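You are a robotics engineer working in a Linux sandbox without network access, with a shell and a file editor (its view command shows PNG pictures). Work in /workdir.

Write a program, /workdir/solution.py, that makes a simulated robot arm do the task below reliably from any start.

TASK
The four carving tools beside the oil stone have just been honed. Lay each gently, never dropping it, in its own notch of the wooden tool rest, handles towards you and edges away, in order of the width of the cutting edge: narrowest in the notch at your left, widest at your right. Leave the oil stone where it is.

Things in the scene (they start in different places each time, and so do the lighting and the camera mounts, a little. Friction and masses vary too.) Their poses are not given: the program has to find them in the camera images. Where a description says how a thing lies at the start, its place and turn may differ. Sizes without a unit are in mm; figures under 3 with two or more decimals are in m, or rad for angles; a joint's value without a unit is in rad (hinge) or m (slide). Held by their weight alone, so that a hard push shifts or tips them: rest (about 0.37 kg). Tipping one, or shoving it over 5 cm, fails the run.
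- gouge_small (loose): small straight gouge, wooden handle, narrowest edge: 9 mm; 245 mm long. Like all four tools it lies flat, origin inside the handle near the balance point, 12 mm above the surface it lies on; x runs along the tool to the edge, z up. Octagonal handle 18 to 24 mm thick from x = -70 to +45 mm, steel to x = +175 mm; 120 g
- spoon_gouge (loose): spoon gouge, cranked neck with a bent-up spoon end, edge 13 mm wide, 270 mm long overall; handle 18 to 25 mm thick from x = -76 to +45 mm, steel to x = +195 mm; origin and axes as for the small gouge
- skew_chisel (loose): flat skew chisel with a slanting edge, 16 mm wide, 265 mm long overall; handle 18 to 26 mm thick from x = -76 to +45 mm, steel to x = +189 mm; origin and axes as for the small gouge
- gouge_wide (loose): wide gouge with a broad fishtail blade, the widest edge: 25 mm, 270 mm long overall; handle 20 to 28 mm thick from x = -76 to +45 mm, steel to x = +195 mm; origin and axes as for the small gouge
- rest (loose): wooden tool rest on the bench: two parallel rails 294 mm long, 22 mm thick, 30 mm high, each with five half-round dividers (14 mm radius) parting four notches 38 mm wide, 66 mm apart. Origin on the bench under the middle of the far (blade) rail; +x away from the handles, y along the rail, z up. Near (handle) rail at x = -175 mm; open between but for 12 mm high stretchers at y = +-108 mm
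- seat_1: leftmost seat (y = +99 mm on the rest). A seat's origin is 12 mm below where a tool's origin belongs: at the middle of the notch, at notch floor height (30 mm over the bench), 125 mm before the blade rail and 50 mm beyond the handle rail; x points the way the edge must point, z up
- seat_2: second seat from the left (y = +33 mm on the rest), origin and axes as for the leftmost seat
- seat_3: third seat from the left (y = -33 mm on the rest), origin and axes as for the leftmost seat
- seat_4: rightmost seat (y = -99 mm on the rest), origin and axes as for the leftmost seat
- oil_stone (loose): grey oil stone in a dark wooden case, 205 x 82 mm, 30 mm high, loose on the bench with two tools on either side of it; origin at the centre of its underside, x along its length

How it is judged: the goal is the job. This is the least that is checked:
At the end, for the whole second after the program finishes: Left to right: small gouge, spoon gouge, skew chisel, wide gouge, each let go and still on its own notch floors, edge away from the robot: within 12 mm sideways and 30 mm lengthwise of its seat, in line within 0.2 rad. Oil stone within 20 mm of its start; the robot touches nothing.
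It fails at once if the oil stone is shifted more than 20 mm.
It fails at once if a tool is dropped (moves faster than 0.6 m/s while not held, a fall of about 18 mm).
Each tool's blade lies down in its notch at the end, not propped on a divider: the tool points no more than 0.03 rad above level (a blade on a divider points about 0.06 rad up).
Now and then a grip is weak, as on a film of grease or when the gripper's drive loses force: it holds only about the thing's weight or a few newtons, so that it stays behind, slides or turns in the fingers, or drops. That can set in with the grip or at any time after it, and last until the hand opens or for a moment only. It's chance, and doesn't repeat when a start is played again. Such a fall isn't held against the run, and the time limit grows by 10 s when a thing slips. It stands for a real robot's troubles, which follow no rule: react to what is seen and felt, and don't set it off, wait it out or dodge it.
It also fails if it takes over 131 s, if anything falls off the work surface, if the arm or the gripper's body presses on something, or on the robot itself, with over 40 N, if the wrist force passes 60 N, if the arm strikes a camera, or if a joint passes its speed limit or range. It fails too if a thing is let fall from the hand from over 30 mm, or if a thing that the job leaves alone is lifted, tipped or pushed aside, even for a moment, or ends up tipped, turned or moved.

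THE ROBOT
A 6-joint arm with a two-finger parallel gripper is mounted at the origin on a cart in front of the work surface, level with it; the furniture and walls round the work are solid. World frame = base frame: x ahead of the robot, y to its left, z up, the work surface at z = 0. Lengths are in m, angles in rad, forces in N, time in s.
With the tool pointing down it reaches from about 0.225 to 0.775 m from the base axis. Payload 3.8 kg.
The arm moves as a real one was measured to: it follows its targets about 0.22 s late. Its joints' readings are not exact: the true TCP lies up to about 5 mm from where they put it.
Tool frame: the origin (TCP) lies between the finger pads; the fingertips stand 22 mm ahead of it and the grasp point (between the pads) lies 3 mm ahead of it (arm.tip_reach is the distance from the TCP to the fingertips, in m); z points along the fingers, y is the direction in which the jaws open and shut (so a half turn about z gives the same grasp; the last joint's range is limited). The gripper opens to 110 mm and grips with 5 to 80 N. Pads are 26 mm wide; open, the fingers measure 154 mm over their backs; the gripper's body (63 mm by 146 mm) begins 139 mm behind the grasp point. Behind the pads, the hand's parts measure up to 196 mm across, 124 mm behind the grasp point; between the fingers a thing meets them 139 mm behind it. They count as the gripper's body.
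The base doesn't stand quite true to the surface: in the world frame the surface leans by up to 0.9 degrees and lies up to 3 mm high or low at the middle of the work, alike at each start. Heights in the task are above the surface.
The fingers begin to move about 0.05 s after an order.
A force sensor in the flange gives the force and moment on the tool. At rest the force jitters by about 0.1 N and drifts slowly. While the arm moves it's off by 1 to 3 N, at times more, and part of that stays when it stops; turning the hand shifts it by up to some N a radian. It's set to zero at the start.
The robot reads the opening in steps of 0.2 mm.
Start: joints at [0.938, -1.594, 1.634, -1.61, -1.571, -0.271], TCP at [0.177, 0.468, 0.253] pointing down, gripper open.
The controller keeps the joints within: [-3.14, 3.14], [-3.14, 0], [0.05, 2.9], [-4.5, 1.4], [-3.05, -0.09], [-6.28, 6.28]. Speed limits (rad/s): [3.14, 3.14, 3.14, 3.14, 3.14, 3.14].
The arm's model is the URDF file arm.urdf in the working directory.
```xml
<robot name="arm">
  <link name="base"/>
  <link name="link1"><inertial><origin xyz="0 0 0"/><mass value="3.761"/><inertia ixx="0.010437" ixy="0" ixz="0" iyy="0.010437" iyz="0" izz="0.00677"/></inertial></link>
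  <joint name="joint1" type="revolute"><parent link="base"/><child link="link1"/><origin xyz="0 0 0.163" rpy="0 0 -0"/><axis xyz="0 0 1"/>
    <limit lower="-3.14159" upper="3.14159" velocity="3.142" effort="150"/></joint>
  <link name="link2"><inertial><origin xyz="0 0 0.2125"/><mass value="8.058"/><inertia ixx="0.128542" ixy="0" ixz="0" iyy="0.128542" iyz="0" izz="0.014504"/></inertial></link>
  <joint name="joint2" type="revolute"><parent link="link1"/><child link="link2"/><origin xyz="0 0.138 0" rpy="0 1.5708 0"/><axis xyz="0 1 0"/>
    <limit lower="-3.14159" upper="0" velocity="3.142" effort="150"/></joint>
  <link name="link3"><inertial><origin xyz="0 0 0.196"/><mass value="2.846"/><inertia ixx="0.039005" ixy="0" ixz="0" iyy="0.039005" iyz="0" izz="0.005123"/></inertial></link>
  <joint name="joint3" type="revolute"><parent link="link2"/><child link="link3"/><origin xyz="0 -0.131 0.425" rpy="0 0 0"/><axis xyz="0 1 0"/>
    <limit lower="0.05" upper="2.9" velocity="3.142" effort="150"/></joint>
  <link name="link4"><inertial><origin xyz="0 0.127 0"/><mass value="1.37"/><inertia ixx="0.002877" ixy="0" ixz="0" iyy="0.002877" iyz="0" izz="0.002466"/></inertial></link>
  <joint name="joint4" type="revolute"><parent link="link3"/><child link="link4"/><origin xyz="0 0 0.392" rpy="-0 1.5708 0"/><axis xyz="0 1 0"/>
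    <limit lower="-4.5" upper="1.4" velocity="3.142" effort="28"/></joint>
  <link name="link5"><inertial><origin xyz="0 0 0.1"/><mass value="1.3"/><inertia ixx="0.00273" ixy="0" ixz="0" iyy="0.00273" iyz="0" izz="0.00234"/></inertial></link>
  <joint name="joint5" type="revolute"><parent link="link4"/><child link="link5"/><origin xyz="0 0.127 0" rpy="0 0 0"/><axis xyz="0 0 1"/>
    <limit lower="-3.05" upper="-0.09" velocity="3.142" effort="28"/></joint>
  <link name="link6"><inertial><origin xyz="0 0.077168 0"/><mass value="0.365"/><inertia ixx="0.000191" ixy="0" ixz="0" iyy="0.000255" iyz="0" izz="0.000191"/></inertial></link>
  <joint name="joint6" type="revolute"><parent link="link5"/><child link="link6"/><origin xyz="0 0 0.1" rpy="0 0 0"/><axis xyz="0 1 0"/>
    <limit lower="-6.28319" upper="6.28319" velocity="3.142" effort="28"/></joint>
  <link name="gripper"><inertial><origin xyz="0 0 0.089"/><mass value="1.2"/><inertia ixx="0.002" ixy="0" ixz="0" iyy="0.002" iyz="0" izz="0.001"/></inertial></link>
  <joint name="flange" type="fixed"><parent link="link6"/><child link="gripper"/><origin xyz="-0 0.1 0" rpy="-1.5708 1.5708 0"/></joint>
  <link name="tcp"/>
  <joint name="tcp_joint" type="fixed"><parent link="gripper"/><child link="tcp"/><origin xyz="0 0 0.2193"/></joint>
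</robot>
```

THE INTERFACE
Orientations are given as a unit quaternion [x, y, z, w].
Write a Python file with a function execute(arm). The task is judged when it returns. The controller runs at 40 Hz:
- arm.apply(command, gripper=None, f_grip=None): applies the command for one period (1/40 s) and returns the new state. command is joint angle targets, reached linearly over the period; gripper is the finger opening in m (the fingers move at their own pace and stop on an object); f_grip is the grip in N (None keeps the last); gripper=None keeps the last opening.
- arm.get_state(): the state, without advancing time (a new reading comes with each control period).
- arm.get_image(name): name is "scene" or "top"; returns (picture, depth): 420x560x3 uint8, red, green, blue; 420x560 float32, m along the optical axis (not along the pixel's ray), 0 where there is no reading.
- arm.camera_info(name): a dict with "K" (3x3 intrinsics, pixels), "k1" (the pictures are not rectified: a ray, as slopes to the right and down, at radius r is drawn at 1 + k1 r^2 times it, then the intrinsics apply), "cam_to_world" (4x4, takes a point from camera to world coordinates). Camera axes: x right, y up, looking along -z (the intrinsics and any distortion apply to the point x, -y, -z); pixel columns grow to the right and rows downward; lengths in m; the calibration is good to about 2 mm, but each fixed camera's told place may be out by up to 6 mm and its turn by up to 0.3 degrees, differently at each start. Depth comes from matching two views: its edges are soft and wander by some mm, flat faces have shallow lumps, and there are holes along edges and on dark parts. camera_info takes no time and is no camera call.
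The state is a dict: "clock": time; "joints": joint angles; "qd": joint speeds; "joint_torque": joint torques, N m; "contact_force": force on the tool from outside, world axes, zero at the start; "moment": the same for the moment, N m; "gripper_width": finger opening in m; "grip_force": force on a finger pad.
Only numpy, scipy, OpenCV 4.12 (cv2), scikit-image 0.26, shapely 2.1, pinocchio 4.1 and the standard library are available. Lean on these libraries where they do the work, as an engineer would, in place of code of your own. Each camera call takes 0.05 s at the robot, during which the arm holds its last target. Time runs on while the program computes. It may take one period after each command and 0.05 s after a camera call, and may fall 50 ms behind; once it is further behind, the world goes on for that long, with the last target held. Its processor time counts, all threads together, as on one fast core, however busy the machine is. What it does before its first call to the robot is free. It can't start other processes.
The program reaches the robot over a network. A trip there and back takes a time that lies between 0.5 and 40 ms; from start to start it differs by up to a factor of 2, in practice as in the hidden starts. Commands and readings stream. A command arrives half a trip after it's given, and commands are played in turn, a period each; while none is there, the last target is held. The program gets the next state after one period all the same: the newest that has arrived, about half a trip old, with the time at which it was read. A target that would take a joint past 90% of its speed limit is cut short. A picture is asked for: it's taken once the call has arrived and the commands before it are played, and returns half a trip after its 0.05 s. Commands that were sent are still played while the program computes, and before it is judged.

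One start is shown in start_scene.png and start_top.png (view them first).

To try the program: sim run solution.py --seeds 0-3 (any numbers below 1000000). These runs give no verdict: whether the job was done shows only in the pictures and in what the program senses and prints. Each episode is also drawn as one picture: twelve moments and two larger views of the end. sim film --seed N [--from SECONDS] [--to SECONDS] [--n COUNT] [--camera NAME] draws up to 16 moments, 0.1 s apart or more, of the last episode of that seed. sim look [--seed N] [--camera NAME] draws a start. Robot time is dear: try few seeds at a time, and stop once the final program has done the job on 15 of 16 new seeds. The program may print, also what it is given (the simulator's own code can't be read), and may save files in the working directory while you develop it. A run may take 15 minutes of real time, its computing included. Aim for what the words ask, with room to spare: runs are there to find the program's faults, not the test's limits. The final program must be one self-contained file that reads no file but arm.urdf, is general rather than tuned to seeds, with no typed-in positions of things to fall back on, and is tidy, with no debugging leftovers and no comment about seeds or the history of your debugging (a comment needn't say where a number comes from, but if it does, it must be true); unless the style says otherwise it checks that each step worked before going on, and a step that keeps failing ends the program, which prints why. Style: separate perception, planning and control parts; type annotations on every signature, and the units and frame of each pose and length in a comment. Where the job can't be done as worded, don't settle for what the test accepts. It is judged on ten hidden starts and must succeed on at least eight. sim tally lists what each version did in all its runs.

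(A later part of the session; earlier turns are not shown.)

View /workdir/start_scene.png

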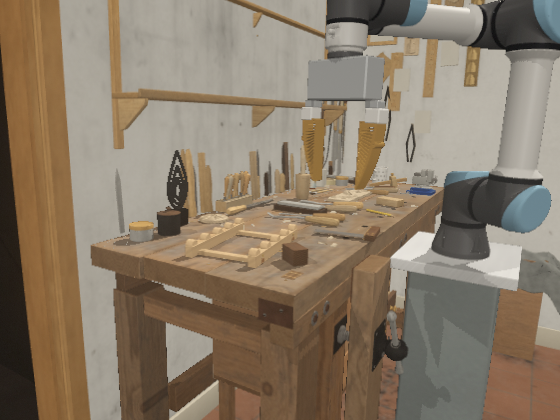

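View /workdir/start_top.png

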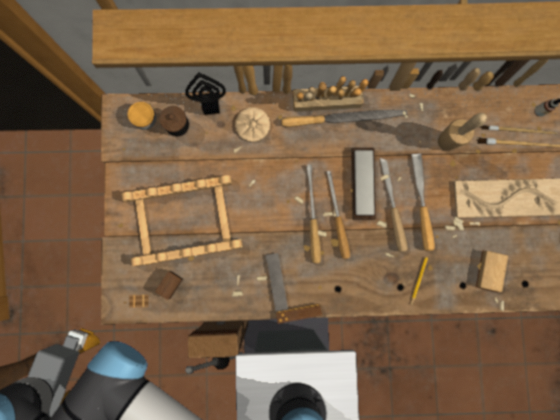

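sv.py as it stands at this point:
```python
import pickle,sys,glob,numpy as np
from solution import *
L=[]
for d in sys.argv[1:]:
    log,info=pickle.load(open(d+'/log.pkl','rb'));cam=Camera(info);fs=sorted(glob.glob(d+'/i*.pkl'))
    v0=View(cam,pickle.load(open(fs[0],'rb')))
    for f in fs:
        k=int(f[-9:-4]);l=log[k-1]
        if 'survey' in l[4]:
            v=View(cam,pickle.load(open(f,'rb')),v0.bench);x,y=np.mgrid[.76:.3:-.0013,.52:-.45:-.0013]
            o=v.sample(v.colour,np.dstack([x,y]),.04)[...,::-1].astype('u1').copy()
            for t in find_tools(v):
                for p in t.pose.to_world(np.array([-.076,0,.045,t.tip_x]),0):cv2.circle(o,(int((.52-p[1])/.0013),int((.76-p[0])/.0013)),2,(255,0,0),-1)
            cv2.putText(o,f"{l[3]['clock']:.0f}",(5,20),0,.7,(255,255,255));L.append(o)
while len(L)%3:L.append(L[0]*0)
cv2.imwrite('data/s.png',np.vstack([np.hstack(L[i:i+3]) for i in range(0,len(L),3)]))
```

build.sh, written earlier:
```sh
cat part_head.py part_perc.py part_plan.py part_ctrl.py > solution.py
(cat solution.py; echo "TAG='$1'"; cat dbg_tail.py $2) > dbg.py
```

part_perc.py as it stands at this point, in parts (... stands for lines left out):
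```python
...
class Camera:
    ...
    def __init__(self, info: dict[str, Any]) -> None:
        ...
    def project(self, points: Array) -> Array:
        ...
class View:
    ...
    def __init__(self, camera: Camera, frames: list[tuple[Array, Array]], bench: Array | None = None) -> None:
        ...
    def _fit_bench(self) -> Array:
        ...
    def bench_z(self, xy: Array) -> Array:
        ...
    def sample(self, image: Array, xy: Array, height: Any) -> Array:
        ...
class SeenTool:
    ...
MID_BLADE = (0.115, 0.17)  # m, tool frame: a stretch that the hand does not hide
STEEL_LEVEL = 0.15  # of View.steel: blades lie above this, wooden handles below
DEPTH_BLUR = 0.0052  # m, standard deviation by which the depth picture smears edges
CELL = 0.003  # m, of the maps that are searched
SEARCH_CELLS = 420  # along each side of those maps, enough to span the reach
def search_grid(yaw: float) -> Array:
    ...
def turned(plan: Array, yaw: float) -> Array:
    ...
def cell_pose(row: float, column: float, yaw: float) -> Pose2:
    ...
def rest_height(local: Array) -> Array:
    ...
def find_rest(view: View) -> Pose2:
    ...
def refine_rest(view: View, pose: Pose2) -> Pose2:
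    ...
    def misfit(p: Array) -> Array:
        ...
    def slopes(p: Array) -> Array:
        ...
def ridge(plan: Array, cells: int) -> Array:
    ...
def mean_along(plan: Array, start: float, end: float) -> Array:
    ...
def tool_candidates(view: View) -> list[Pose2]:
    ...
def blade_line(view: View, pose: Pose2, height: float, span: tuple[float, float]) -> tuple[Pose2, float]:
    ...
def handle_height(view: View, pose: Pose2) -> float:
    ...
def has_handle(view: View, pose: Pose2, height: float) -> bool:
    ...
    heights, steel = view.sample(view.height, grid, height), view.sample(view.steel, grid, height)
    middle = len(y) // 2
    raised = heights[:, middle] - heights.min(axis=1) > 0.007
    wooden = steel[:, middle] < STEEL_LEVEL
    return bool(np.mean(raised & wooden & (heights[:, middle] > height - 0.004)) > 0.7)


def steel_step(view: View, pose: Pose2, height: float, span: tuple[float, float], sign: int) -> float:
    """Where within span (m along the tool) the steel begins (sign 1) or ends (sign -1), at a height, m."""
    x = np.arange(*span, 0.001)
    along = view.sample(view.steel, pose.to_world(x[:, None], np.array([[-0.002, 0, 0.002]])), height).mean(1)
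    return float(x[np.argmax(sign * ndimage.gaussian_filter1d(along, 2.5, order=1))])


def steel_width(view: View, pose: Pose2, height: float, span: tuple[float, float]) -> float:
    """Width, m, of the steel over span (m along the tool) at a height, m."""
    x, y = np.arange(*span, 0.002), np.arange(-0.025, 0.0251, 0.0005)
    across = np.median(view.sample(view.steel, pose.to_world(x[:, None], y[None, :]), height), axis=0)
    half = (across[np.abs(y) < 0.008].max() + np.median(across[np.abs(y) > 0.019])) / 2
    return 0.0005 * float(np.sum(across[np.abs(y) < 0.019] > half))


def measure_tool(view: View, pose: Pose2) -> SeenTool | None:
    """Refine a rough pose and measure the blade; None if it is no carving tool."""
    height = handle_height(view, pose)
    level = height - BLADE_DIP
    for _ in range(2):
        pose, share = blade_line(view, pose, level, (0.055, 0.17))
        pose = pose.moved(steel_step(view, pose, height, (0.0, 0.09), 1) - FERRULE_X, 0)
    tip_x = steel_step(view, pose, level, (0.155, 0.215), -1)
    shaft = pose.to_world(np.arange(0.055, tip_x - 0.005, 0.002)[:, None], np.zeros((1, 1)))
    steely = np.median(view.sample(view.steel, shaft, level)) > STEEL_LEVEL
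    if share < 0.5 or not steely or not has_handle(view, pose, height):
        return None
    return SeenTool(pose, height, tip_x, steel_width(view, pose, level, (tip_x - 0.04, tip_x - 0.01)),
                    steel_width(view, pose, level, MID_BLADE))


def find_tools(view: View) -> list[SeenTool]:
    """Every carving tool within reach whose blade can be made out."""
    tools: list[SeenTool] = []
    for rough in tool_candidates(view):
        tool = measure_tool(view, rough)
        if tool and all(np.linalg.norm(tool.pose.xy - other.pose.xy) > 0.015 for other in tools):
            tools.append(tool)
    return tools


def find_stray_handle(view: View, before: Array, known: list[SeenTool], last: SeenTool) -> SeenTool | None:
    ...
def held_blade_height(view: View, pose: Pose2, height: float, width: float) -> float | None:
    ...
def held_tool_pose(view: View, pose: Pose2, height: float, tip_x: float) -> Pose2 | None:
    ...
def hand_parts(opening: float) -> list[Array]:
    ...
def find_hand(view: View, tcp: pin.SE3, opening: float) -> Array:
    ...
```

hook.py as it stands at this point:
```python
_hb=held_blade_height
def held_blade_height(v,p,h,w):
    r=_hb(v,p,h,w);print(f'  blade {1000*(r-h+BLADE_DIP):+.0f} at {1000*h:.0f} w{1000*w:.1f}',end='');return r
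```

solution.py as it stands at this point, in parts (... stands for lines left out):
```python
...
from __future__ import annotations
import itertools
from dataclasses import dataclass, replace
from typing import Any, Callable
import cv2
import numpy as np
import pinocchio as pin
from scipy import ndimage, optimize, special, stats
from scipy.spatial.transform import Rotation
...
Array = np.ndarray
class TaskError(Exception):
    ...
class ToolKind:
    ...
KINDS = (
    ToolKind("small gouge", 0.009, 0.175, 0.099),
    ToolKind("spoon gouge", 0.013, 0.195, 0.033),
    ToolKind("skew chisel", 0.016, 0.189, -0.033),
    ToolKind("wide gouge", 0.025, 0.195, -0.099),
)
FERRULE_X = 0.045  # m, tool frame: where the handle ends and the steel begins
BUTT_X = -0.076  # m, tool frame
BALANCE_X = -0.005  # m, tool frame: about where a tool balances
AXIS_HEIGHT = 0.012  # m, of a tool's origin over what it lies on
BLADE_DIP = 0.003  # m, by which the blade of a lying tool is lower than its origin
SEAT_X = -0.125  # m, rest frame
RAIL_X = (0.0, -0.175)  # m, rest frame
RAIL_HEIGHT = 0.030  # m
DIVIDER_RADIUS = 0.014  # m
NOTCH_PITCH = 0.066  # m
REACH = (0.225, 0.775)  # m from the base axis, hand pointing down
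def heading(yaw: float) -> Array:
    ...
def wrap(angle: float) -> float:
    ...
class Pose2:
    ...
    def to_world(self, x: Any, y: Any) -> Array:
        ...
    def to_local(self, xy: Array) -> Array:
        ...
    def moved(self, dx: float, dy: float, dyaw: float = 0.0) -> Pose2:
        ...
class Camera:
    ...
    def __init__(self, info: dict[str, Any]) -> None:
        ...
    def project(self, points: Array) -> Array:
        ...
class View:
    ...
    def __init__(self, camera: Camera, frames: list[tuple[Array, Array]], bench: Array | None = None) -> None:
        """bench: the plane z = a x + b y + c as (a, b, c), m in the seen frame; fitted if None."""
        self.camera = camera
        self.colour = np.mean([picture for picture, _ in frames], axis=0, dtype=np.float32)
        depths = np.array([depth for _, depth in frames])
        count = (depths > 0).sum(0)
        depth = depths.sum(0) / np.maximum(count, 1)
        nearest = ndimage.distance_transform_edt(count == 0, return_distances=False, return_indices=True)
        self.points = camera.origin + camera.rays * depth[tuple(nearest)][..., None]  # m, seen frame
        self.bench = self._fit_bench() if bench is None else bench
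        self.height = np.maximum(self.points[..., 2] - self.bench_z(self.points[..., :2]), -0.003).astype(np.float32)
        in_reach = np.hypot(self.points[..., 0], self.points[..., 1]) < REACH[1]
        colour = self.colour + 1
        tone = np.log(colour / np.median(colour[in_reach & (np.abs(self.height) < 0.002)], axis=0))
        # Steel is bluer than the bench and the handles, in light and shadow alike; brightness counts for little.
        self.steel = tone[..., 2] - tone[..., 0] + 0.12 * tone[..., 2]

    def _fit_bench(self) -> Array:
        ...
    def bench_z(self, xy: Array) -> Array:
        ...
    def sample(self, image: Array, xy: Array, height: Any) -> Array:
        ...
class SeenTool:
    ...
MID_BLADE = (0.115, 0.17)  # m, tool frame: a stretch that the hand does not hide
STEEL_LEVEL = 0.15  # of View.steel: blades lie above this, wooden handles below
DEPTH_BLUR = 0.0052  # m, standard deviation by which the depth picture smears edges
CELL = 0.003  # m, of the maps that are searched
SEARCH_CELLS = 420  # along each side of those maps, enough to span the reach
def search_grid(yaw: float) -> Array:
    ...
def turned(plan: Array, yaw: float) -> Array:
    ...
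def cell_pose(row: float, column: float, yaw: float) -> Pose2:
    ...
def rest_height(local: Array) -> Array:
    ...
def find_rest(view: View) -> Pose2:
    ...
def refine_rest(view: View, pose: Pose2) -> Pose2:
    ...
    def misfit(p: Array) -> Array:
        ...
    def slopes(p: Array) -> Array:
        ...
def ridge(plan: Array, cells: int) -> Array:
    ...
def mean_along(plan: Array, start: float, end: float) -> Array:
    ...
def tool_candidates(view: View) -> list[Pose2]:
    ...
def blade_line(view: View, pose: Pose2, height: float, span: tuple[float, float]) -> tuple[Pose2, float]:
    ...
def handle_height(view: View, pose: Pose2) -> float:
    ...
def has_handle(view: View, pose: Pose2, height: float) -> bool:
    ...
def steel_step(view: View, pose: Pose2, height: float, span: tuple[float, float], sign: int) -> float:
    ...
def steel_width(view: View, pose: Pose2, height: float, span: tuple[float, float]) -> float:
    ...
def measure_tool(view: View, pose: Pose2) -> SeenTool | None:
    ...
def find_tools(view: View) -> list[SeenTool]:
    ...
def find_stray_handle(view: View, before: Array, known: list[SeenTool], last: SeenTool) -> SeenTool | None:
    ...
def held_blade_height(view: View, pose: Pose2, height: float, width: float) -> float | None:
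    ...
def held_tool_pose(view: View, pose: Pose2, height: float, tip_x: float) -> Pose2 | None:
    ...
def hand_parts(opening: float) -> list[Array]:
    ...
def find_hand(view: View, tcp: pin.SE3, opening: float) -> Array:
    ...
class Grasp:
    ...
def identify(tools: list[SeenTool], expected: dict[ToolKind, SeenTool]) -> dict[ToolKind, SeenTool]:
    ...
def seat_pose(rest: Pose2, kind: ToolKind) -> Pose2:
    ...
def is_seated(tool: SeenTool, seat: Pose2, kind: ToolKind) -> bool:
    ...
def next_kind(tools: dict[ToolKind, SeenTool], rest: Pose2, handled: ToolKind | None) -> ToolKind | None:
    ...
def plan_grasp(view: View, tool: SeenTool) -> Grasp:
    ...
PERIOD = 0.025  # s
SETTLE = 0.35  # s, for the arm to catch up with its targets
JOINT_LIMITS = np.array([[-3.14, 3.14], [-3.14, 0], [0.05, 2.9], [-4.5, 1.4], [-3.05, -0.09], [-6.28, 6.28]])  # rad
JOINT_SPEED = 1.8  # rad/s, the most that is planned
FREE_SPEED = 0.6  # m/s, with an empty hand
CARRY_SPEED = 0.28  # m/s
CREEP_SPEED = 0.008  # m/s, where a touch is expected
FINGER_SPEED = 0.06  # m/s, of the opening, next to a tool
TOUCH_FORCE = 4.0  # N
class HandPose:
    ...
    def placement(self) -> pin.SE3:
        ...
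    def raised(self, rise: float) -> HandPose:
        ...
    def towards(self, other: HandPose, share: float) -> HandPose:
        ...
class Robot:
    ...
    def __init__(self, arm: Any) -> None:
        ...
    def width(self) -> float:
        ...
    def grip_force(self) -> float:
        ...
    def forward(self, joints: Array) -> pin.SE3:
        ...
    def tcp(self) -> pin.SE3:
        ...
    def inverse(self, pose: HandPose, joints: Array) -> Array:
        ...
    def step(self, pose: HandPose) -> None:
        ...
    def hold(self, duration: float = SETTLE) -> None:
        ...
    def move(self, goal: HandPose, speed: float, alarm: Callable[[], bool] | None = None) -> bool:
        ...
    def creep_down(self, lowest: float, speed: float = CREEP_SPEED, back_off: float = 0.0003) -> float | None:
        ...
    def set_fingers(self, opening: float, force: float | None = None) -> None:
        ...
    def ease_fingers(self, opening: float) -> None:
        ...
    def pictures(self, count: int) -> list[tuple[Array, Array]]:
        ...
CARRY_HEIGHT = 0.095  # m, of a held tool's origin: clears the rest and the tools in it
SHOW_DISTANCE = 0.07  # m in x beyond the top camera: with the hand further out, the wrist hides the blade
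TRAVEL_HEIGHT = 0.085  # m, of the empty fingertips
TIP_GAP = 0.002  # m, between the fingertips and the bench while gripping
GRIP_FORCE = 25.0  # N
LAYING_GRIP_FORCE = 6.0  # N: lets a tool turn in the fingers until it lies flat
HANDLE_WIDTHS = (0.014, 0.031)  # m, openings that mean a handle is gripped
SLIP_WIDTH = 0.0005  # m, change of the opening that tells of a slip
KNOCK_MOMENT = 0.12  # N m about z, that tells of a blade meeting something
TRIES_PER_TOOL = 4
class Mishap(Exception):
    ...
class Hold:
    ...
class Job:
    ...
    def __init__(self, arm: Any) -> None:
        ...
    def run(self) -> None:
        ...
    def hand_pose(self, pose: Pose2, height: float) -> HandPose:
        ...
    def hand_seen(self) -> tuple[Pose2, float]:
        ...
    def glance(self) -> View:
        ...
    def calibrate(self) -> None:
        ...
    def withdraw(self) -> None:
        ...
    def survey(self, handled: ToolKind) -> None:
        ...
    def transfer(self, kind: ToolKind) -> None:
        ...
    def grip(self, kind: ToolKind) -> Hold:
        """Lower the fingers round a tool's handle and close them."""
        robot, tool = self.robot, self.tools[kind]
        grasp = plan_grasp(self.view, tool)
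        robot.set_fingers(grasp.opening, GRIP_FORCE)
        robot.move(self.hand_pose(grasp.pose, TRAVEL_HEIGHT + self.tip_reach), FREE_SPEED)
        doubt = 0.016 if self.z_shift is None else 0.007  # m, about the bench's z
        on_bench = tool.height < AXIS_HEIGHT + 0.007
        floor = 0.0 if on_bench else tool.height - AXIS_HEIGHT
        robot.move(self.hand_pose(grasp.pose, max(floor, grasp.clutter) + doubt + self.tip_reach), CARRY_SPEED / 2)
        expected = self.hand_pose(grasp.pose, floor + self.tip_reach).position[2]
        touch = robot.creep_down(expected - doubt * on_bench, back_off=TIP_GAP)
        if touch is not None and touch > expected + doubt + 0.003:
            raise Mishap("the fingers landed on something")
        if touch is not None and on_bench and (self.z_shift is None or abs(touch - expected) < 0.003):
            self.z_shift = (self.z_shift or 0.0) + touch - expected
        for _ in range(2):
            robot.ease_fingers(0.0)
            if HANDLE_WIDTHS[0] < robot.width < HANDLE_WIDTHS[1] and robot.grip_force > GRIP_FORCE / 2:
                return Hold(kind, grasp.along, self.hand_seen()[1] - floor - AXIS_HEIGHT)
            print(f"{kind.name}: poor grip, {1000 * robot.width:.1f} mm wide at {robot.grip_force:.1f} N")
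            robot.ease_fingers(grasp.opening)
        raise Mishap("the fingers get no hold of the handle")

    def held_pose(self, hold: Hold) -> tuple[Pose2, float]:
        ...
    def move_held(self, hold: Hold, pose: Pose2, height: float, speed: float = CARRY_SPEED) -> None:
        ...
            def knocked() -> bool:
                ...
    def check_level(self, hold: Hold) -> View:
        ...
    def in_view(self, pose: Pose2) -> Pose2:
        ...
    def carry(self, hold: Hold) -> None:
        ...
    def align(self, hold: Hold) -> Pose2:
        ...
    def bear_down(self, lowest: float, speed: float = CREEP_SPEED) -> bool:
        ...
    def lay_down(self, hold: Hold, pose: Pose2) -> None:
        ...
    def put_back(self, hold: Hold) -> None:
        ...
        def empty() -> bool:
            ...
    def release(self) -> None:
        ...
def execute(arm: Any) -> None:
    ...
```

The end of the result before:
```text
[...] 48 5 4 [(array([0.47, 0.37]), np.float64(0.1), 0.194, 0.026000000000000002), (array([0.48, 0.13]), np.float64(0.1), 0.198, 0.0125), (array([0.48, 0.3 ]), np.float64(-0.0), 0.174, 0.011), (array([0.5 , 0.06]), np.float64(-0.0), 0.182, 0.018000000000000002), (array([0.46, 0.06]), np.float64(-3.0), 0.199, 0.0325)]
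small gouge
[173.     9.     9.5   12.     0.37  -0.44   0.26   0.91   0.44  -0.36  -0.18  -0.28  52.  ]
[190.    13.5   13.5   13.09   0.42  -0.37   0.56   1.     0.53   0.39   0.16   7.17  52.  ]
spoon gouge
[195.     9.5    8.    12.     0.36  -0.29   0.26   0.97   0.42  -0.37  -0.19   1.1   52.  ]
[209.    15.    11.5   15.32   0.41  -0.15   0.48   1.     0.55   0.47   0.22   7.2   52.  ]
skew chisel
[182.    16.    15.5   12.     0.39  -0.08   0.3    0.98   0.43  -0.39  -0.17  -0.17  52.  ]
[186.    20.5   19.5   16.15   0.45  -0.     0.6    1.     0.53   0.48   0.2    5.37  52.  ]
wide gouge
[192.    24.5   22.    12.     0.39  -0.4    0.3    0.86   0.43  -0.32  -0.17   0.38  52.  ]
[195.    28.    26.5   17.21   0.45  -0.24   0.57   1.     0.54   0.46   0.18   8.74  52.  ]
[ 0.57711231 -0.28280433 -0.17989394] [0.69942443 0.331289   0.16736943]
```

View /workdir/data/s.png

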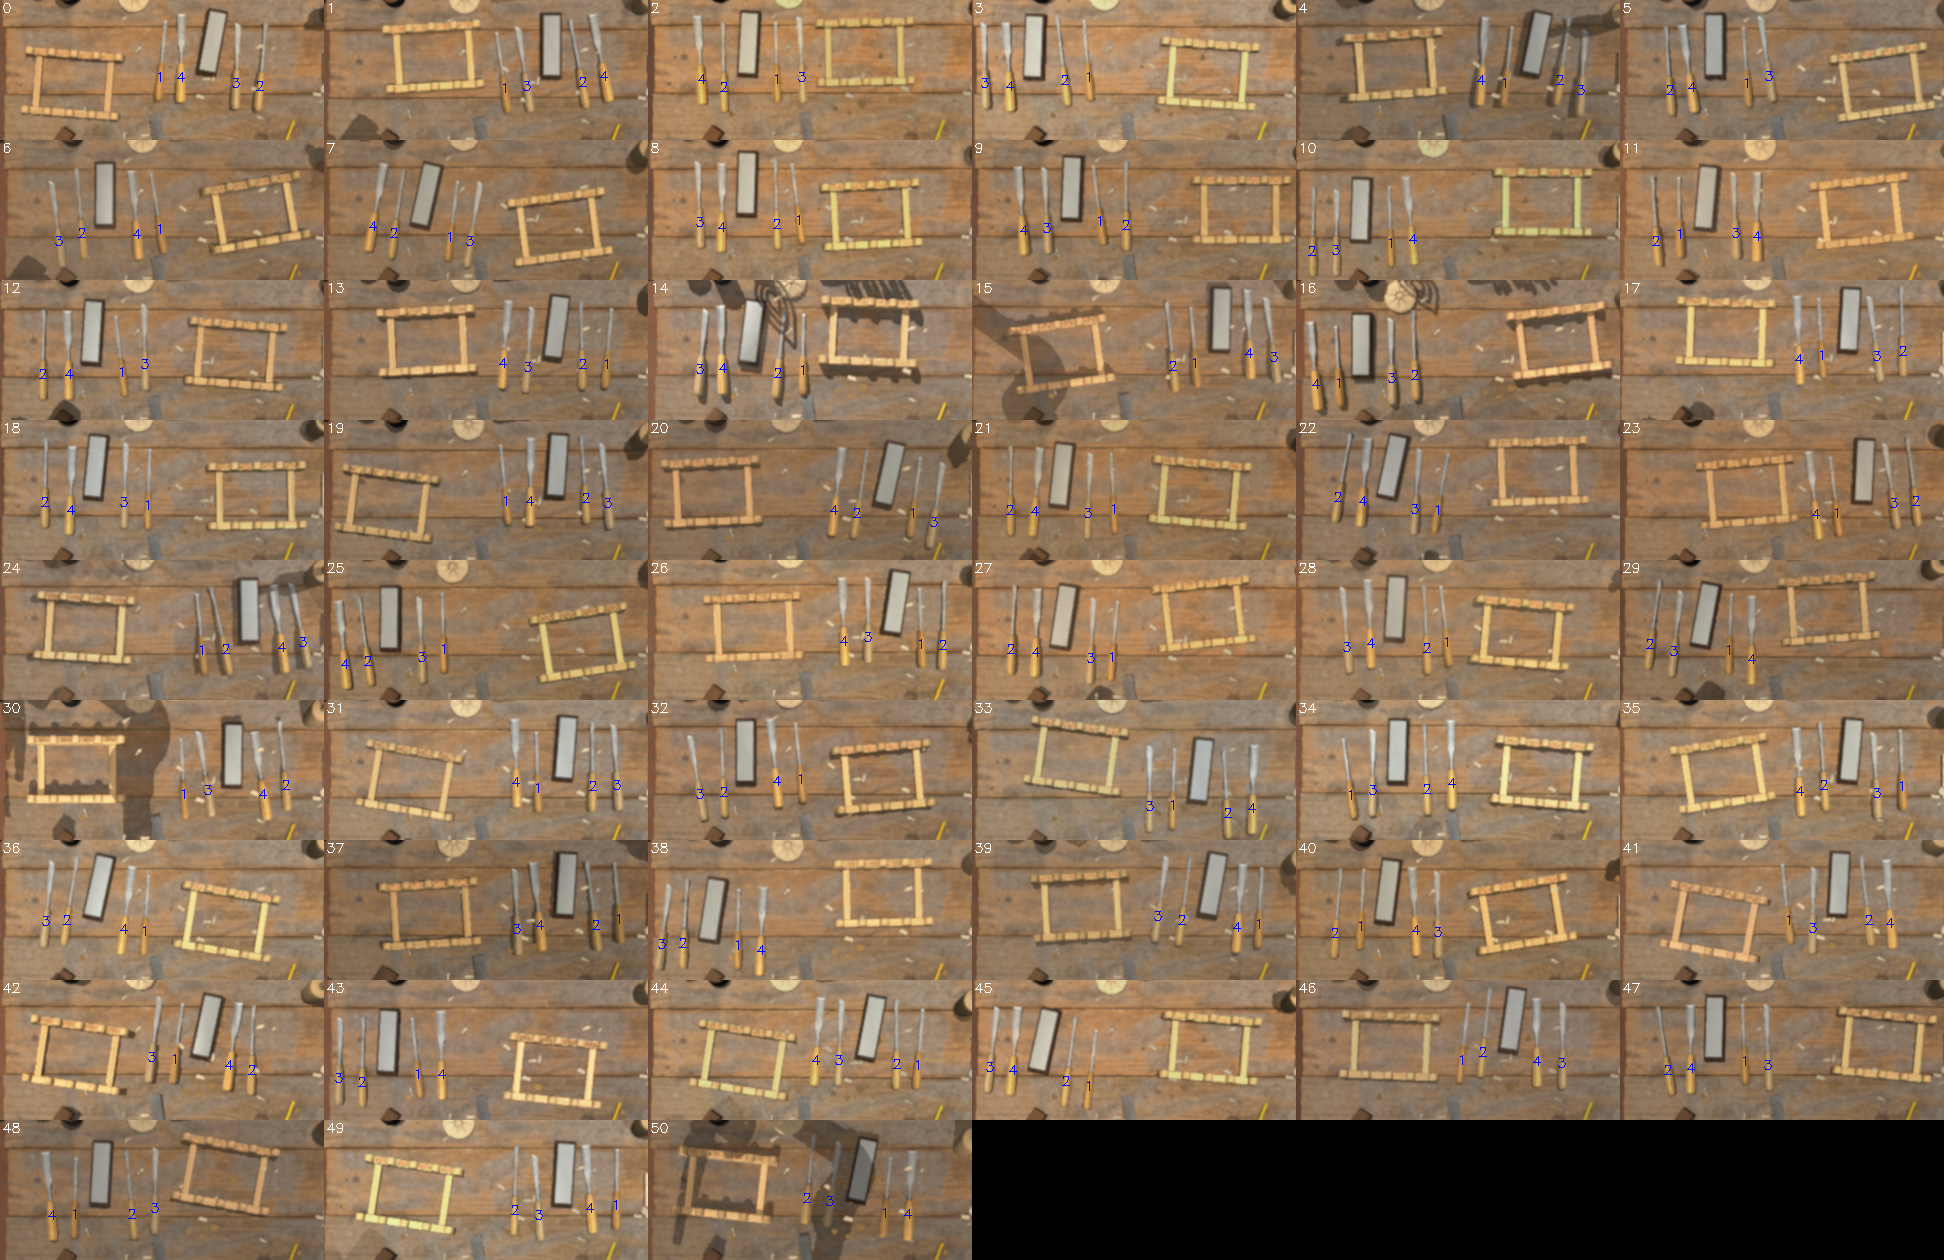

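```bash
cd /workdir; python3 - <<'E'
def sub(s,a,b):
    assert s.count(a)==1,(a,s.count(a)); return s.replace(a,b)
def between(s,a,b,new):
    i=s.index(a);j=s.index(b,i);return s[:i]+new+s[j:]
s=open('part_perc.py').read()
s=between(s,"def steel_step","def steel_width",'''def steel_step(view: View, pose: Pose2, height: float, span: tuple[float, float], sign: int) -> float:
    """Where within span (m along the tool) the steel begins (sign 1) or ends (sign -1), at a height, m."""
    x = np.arange(*span, 0.001)
    line = pose.to_world(np.r_[x, np.arange(*MID_BLADE, 0.002)][:, None], np.array([[-0.001, 0.001]]))
    along, blade = np.split(view.sample(view.steel, line, height).mean(1), [len(x)])
    votes = np.clip(along - (np.median(blade) - 0.11), -0.08, 0.08)  # above zero on steel
    return float(x[np.argmin(sign * np.cumsum(votes))])


''')
s=sub(s,"(0.155, 0.215), -1)","(0.15, 0.25), -1)")
s=sub(s,"    if share < 0.5 or not steely or not has_handle","    if share < 0.5 or not steely or not 0.16 < tip_x < 0.215 or not has_handle")
s=between(s,"        if tool and all(","    return tools",'''        # A handle has but one blade: of two finds that share a handle, the better comes first.
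        if tool and not any(np.all(np.abs(other.pose.to_local(tool.pose.xy)) < (0.08, 0.012)) for other in tools):
            tools.append(tool)
''')
s=s.replace("(0.08, 0.012)","(0.08, 0.016)")
open('part_perc.py','w').write(s)
E
sh build.sh i; python3 t8.py; python3 sv.py data/r[abce]_*; cat > t9.py <<'E'
import pickle,sys,glob,numpy as np
from solution import *
m=pin.buildModelFromUrdf('arm.urdf');D=m.createData();F=m.getFrameId('tcp')
def fk(q):pin.framesForwardKinematics(m,D,np.array(q));return D.oMf[F].copy()
for d in sys.argv[1:]:
    log,info=pickle.load(open(d+'/log.pkl','rb'));cam=Camera(info);fs=sorted(glob.glob(d+'/i*.pkl'))
    v0=View(cam,pickle.load(open(fs[0],'rb')));r=find_rest(v0)
    f=[f for f in fs if 'survey' in log[int(f[-9:-4])-1][4]][-1]
    I=identify(find_tools(View(cam,pickle.load(open(f,'rb')),v0.bench)),{})
    print(d,[((seat_pose(r,k).to_local(t.pose.xy)*1e3).round(1).tolist(),round(float(t.pose.yaw-r.yaw),3)) for k,t in I.items()])
E
python3 t9.py data/r[abce]_*
```

View /workdir/data/s.png

```text
small gouge
[168.     8.5    9.5   12.     0.37  -0.45   0.26   0.91   0.44  -0.36  -0.18  -0.2   52.  ]
[172.    13.5   13.5   13.09   0.42  -0.37   0.57   1.     0.54   0.39   0.16   7.13  52.  ]
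spoon gouge
[190.     9.     8.    12.     0.36  -0.29   0.26   0.97   0.42  -0.37  -0.19   1.01  52.  ]
[199.    14.5   12.    15.32   0.41  -0.15   0.48   1.     0.55   0.47   0.22   7.45  52.  ]
skew chisel
[176.    16.    15.5   12.     0.39  -0.08   0.3    0.97   0.43  -0.39  -0.17  -0.21  52.  ]
[181.    20.5   20.    16.15   0.45  -0.     0.6    1.     0.53   0.48   0.2    7.38  52.  ]
wide gouge
[187.    24.5   22.5   12.     0.39  -0.4    0.3    0.88   0.43  -0.32  -0.17   0.38  52.  ]
[192.    28.5   26.5   17.21   0.45  -0.24   0.57   1.     0.54   0.46   0.18   8.87  52.  ]
[ 0.57711231 -0.28280433 -0.17989394] [0.69942443 0.331289   0.16736943]
data/ra_6078 [([2.3, -1.7], 0.011), ([0.1, -0.4], 0.002), ([0.4, 0.2], 0.008), ([2.8, 0.8], 0.001)]
data/ra_6125 [([2.6, -0.6], 0.006), ([1.5, -1.0], -0.001), ([1.8, -0.5], 0.006), ([3.8, -0.3], 0.001)]
data/rb_6667 [([0.7, 0.1], -0.006), ([-1.5, 1.0], 0.04), ([1.6, -0.9], 0.002), ([1.8, 2.7], -0.014)]
data/rb_6714 [([-6.6, -1.6], -0.029), ([3.4, -2.8], 0.017), ([3.1, -0.1], 0.005), ([4.5, -2.3], 0.005)]
data/rc_7739 [([3.9, -1.7], 0.01), ([2.1, -0.7], 0.01), ([4.8, -0.5], 0.017), ([3.8, -2.4], 0.019)]
data/re_5405 [([2.8, -0.5], 0.001), ([1.0, -0.9], -0.001), ([1.5, -0.1], -0.001), ([4.8, 2.8], -0.012)]
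```

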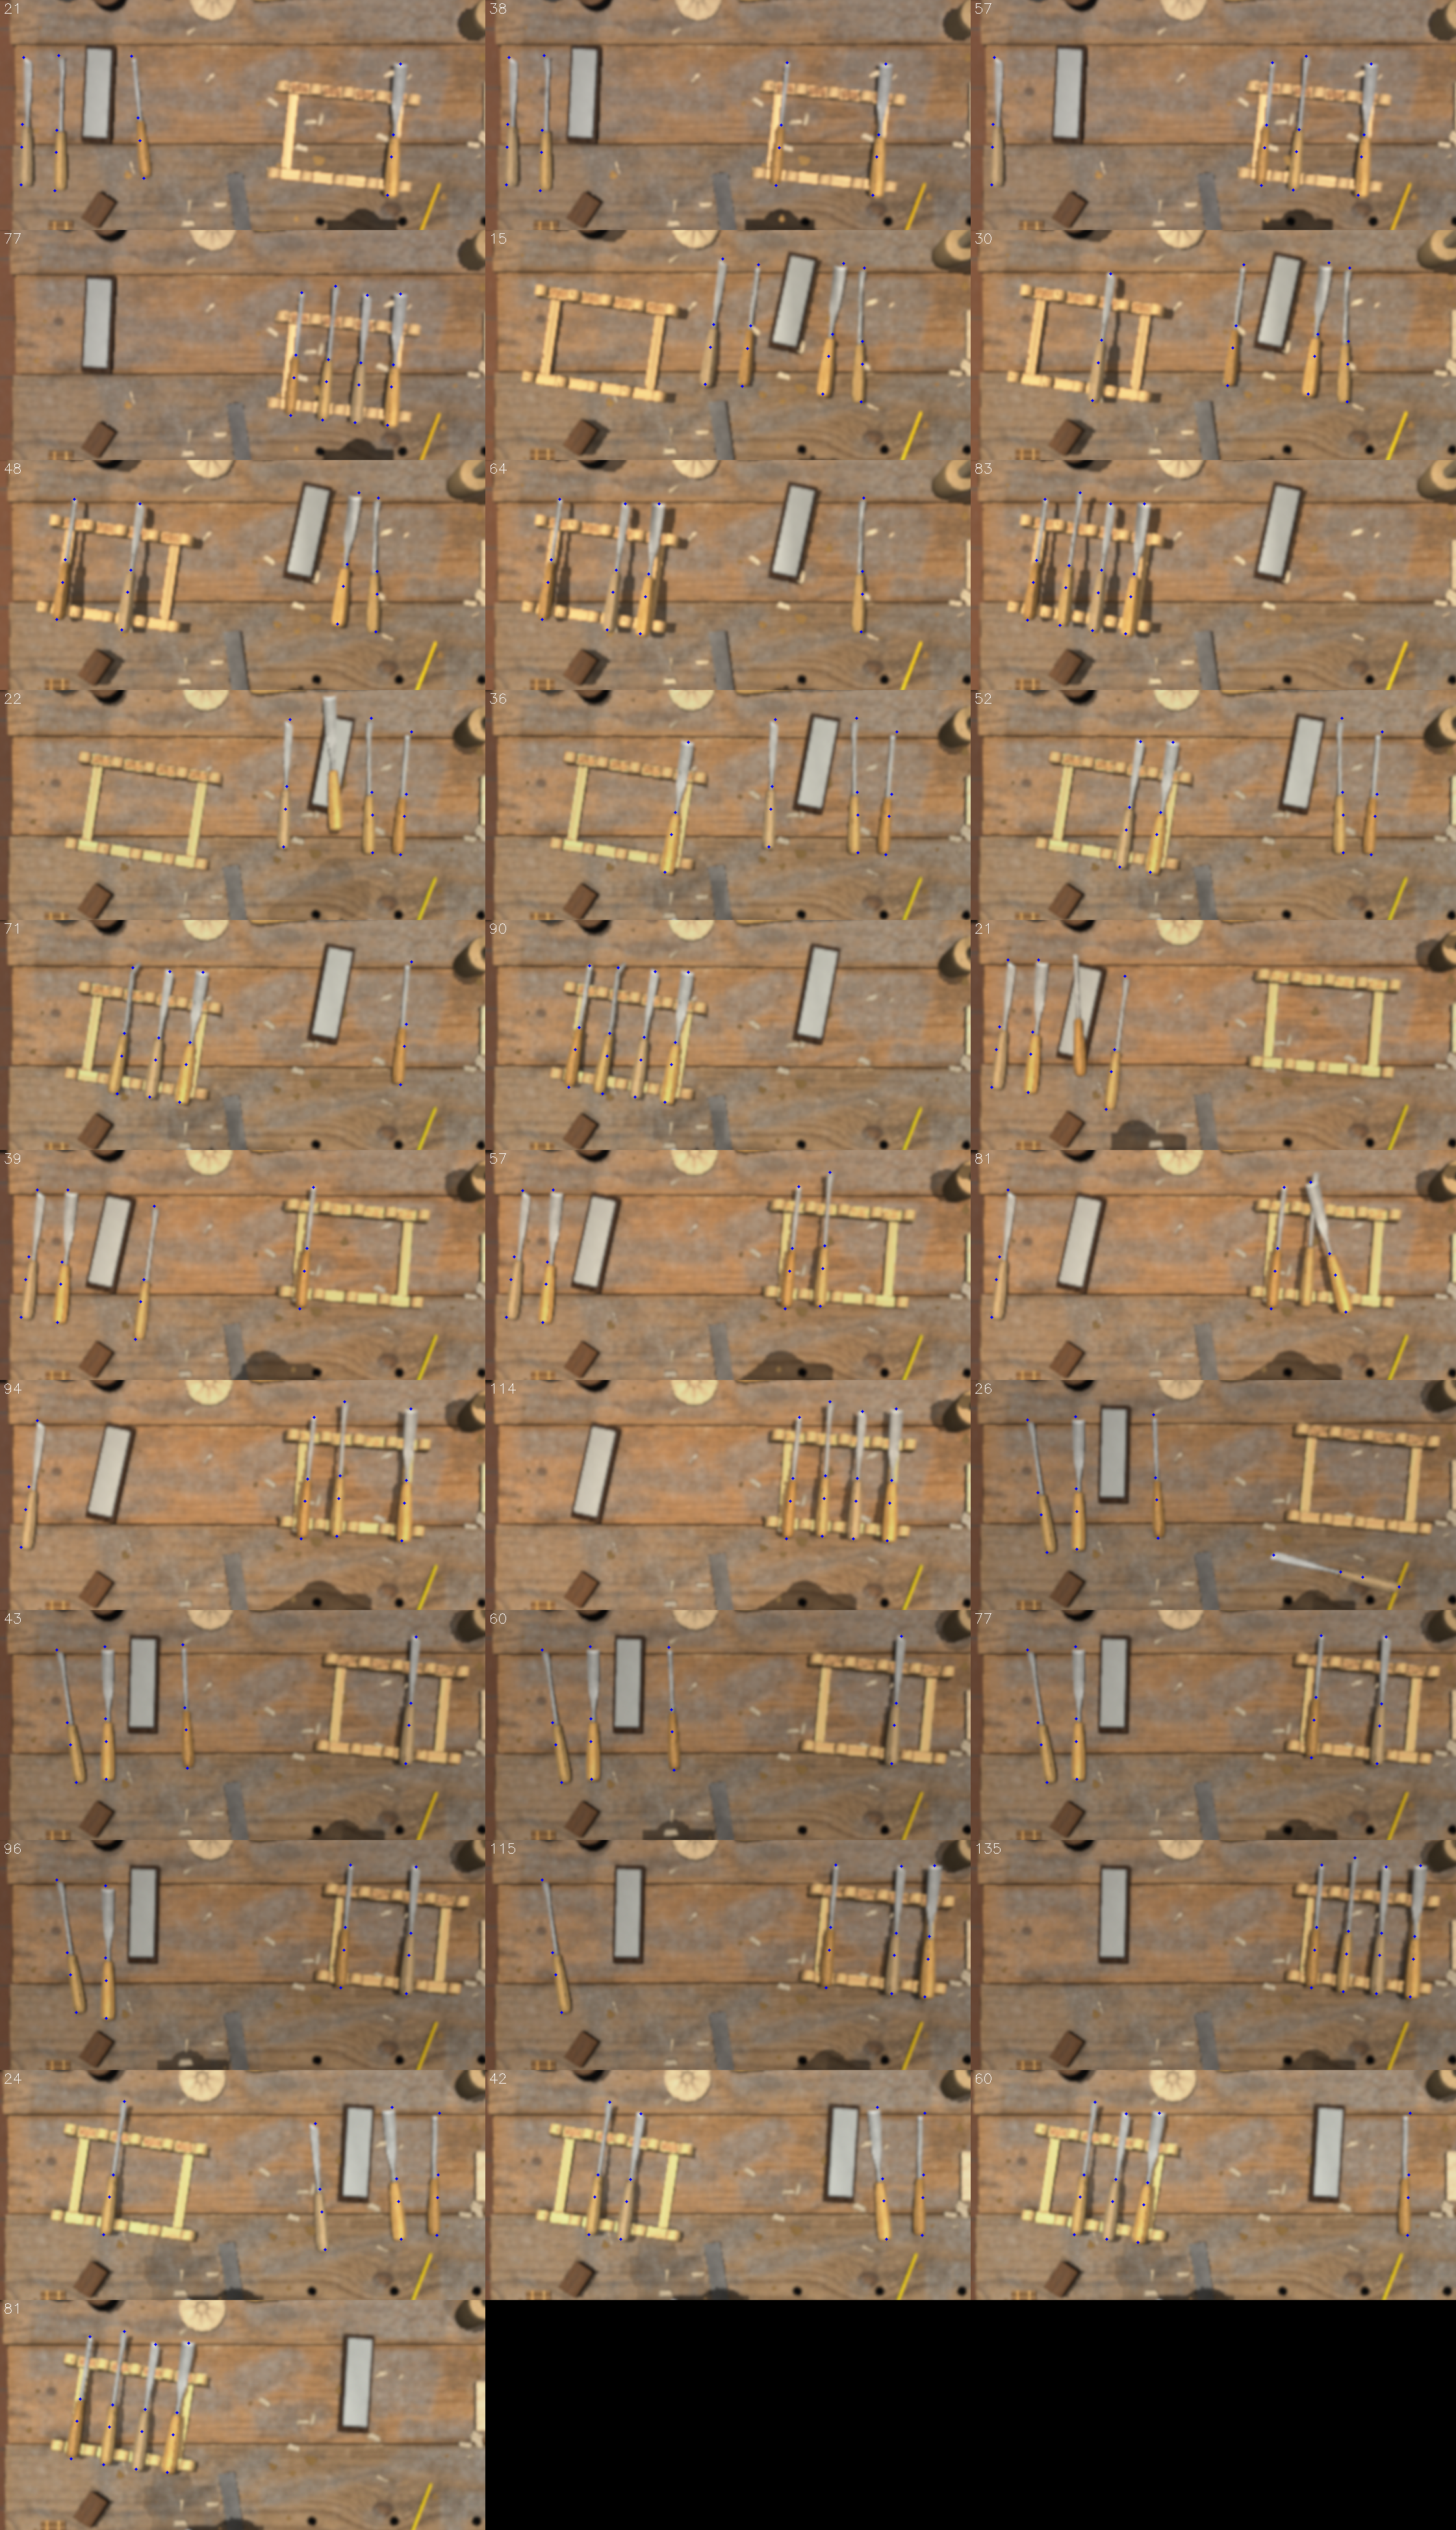

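```bash
cd /workdir; python3 - <<'E'
def sub(s,a,b):
    assert s.count(a)==1,(a,s.count(a)); return s.replace(a,b)
s=open('part_perc.py').read()
s=sub(s,"    return float(x[np.argmin(sign * np.cumsum(votes))])","    inset = 0.002  # m: the blur puts the change of vote about this far inside the steel\n    return float(x[np.argmin(sign * np.cumsum(votes))]) - sign * inset")
s=sub(s,"0.16 < tip_x < 0.215","0.16 < tip_x < 0.22")
s=sub(s,"""        colour = self.colour + 1
""","")
s=sub(s,"self.colour = np.mean([picture for picture, _ in frames], axis=0, dtype=np.float32)","self.colour = 1 + np.mean([picture for picture, _ in frames], axis=0, dtype=np.float32)")
s=sub(s,"np.log(colour / np.median(colour[","np.log(self.colour / np.median(self.colour[")
open('part_perc.py','w').write(s)
s=open('part_ctrl.py').read()
s=sub(s,"tool.height < AXIS_HEIGHT + 0.007","tool.height < AXIS_HEIGHT + 0.01")
open('part_ctrl.py','w').write(s)
E
sh build.sh i hook.py; python3 t8.py | cut -c1-40; awk 'length>120' solution.py; sed -i 's/r=_hb(v,p,h,w);print/r=_hb(v,p,h,w)\n    if r is None: print(" hidden");return r\n    print/' hook.py; sh build.sh i hook.py; sim run dbg.py --seeds 205,209 || (sim run dbg.py --seeds 205; sim run dbg.py --seeds 209); python3 gl.py data/ri_*
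```

View /workdir/data/s.png

```text
small gouge
[172.     9.     9.5   12.     0.37  -0.
[176.    13.5   13.5   13.09   0.42  -0.
spoon gouge
[194.     9.5    8.    12.     0.36  -0.
[203.    15.    11.5   15.32   0.41  -0.
skew chisel
[180.    16.    15.5   12.     0.39  -0.
[185.    20.5   19.5   16.15   0.45  -0.
wide gouge
[191.    24.5   22.    12.     0.39  -0.
[196.    28.5   26.5   17.21   0.45  -0.
[ 0.57711231 -0.28280433 -0.17989394] [0
seed 205: ran (82.28 s, 3.99 s of it while the program computed)
  peaks (forces smoothed over 0.04 s; joint_speed as a share of its limit): {'wrist_N': 11.48, 'joint_speed': 0.51}
  printed:
      blade -6 at 95 w9.5  blade -2 at 95 w9.5  blade -4 at 95 w9.5  blade -2 at 95 w19.5  blade -4 at 95 w19.5  blade -5 at 95 w13.5  blade -5 at 95 w13.5  blade +4 at 95 w23.5  blade +1 at 95 w23.5small gouge: in its notch, +2 mm along, +1.1 mm across, turned -0.008 rad
    spoon gouge: in its notch, +5 mm along, +0.8 mm across, turned -0.008 rad
    skew chisel: in its notch, -1 mm along, +2.5 mm across, turned -0.013 rad
    wide gouge: in its notch, +2 mm along, +4.6 mm across, turned -0.032 rad
    data/ri_5393
seed 209: ran (79.58 s, 5.4 s of it while the program computed)
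  peaks (forces smoothed over 0.04 s; joint_speed as a share of its limit): {'wrist_N': 11.12, 'joint_speed': 0.46}
  printed:
      blade +4 at 95 w16.5  blade +3 at 95 w16.5  blade -4 at 95 w9.5  blade -12 at 95 w9.5spoon gouge: poor grip, 13.8 mm wide at 24.9 N
    spoon gouge: poor grip, 13.8 mm wide at 24.8 N
    spoon gouge: the fingers get no hold of the handle
      blade +17 at 95 w9.5  blade +19 at 95 w9.5  blade +16 at 95 w9.5spoon gouge: poor grip, 13.0 mm wide at 24.9 N
    spoon gouge: poor grip, 13.0 mm wide at 24.9 N
    spoon gouge: the fingers get no hold of the handle
    Stopped: the spoon gouge is not in its notch after 4 tries
    data/ri_5657
seed 205 drawn, picture: /workdir/pics/film_74_205.png
seed 209 drawn, picture: /workdir/pics/film_74_209.png
2 run
```

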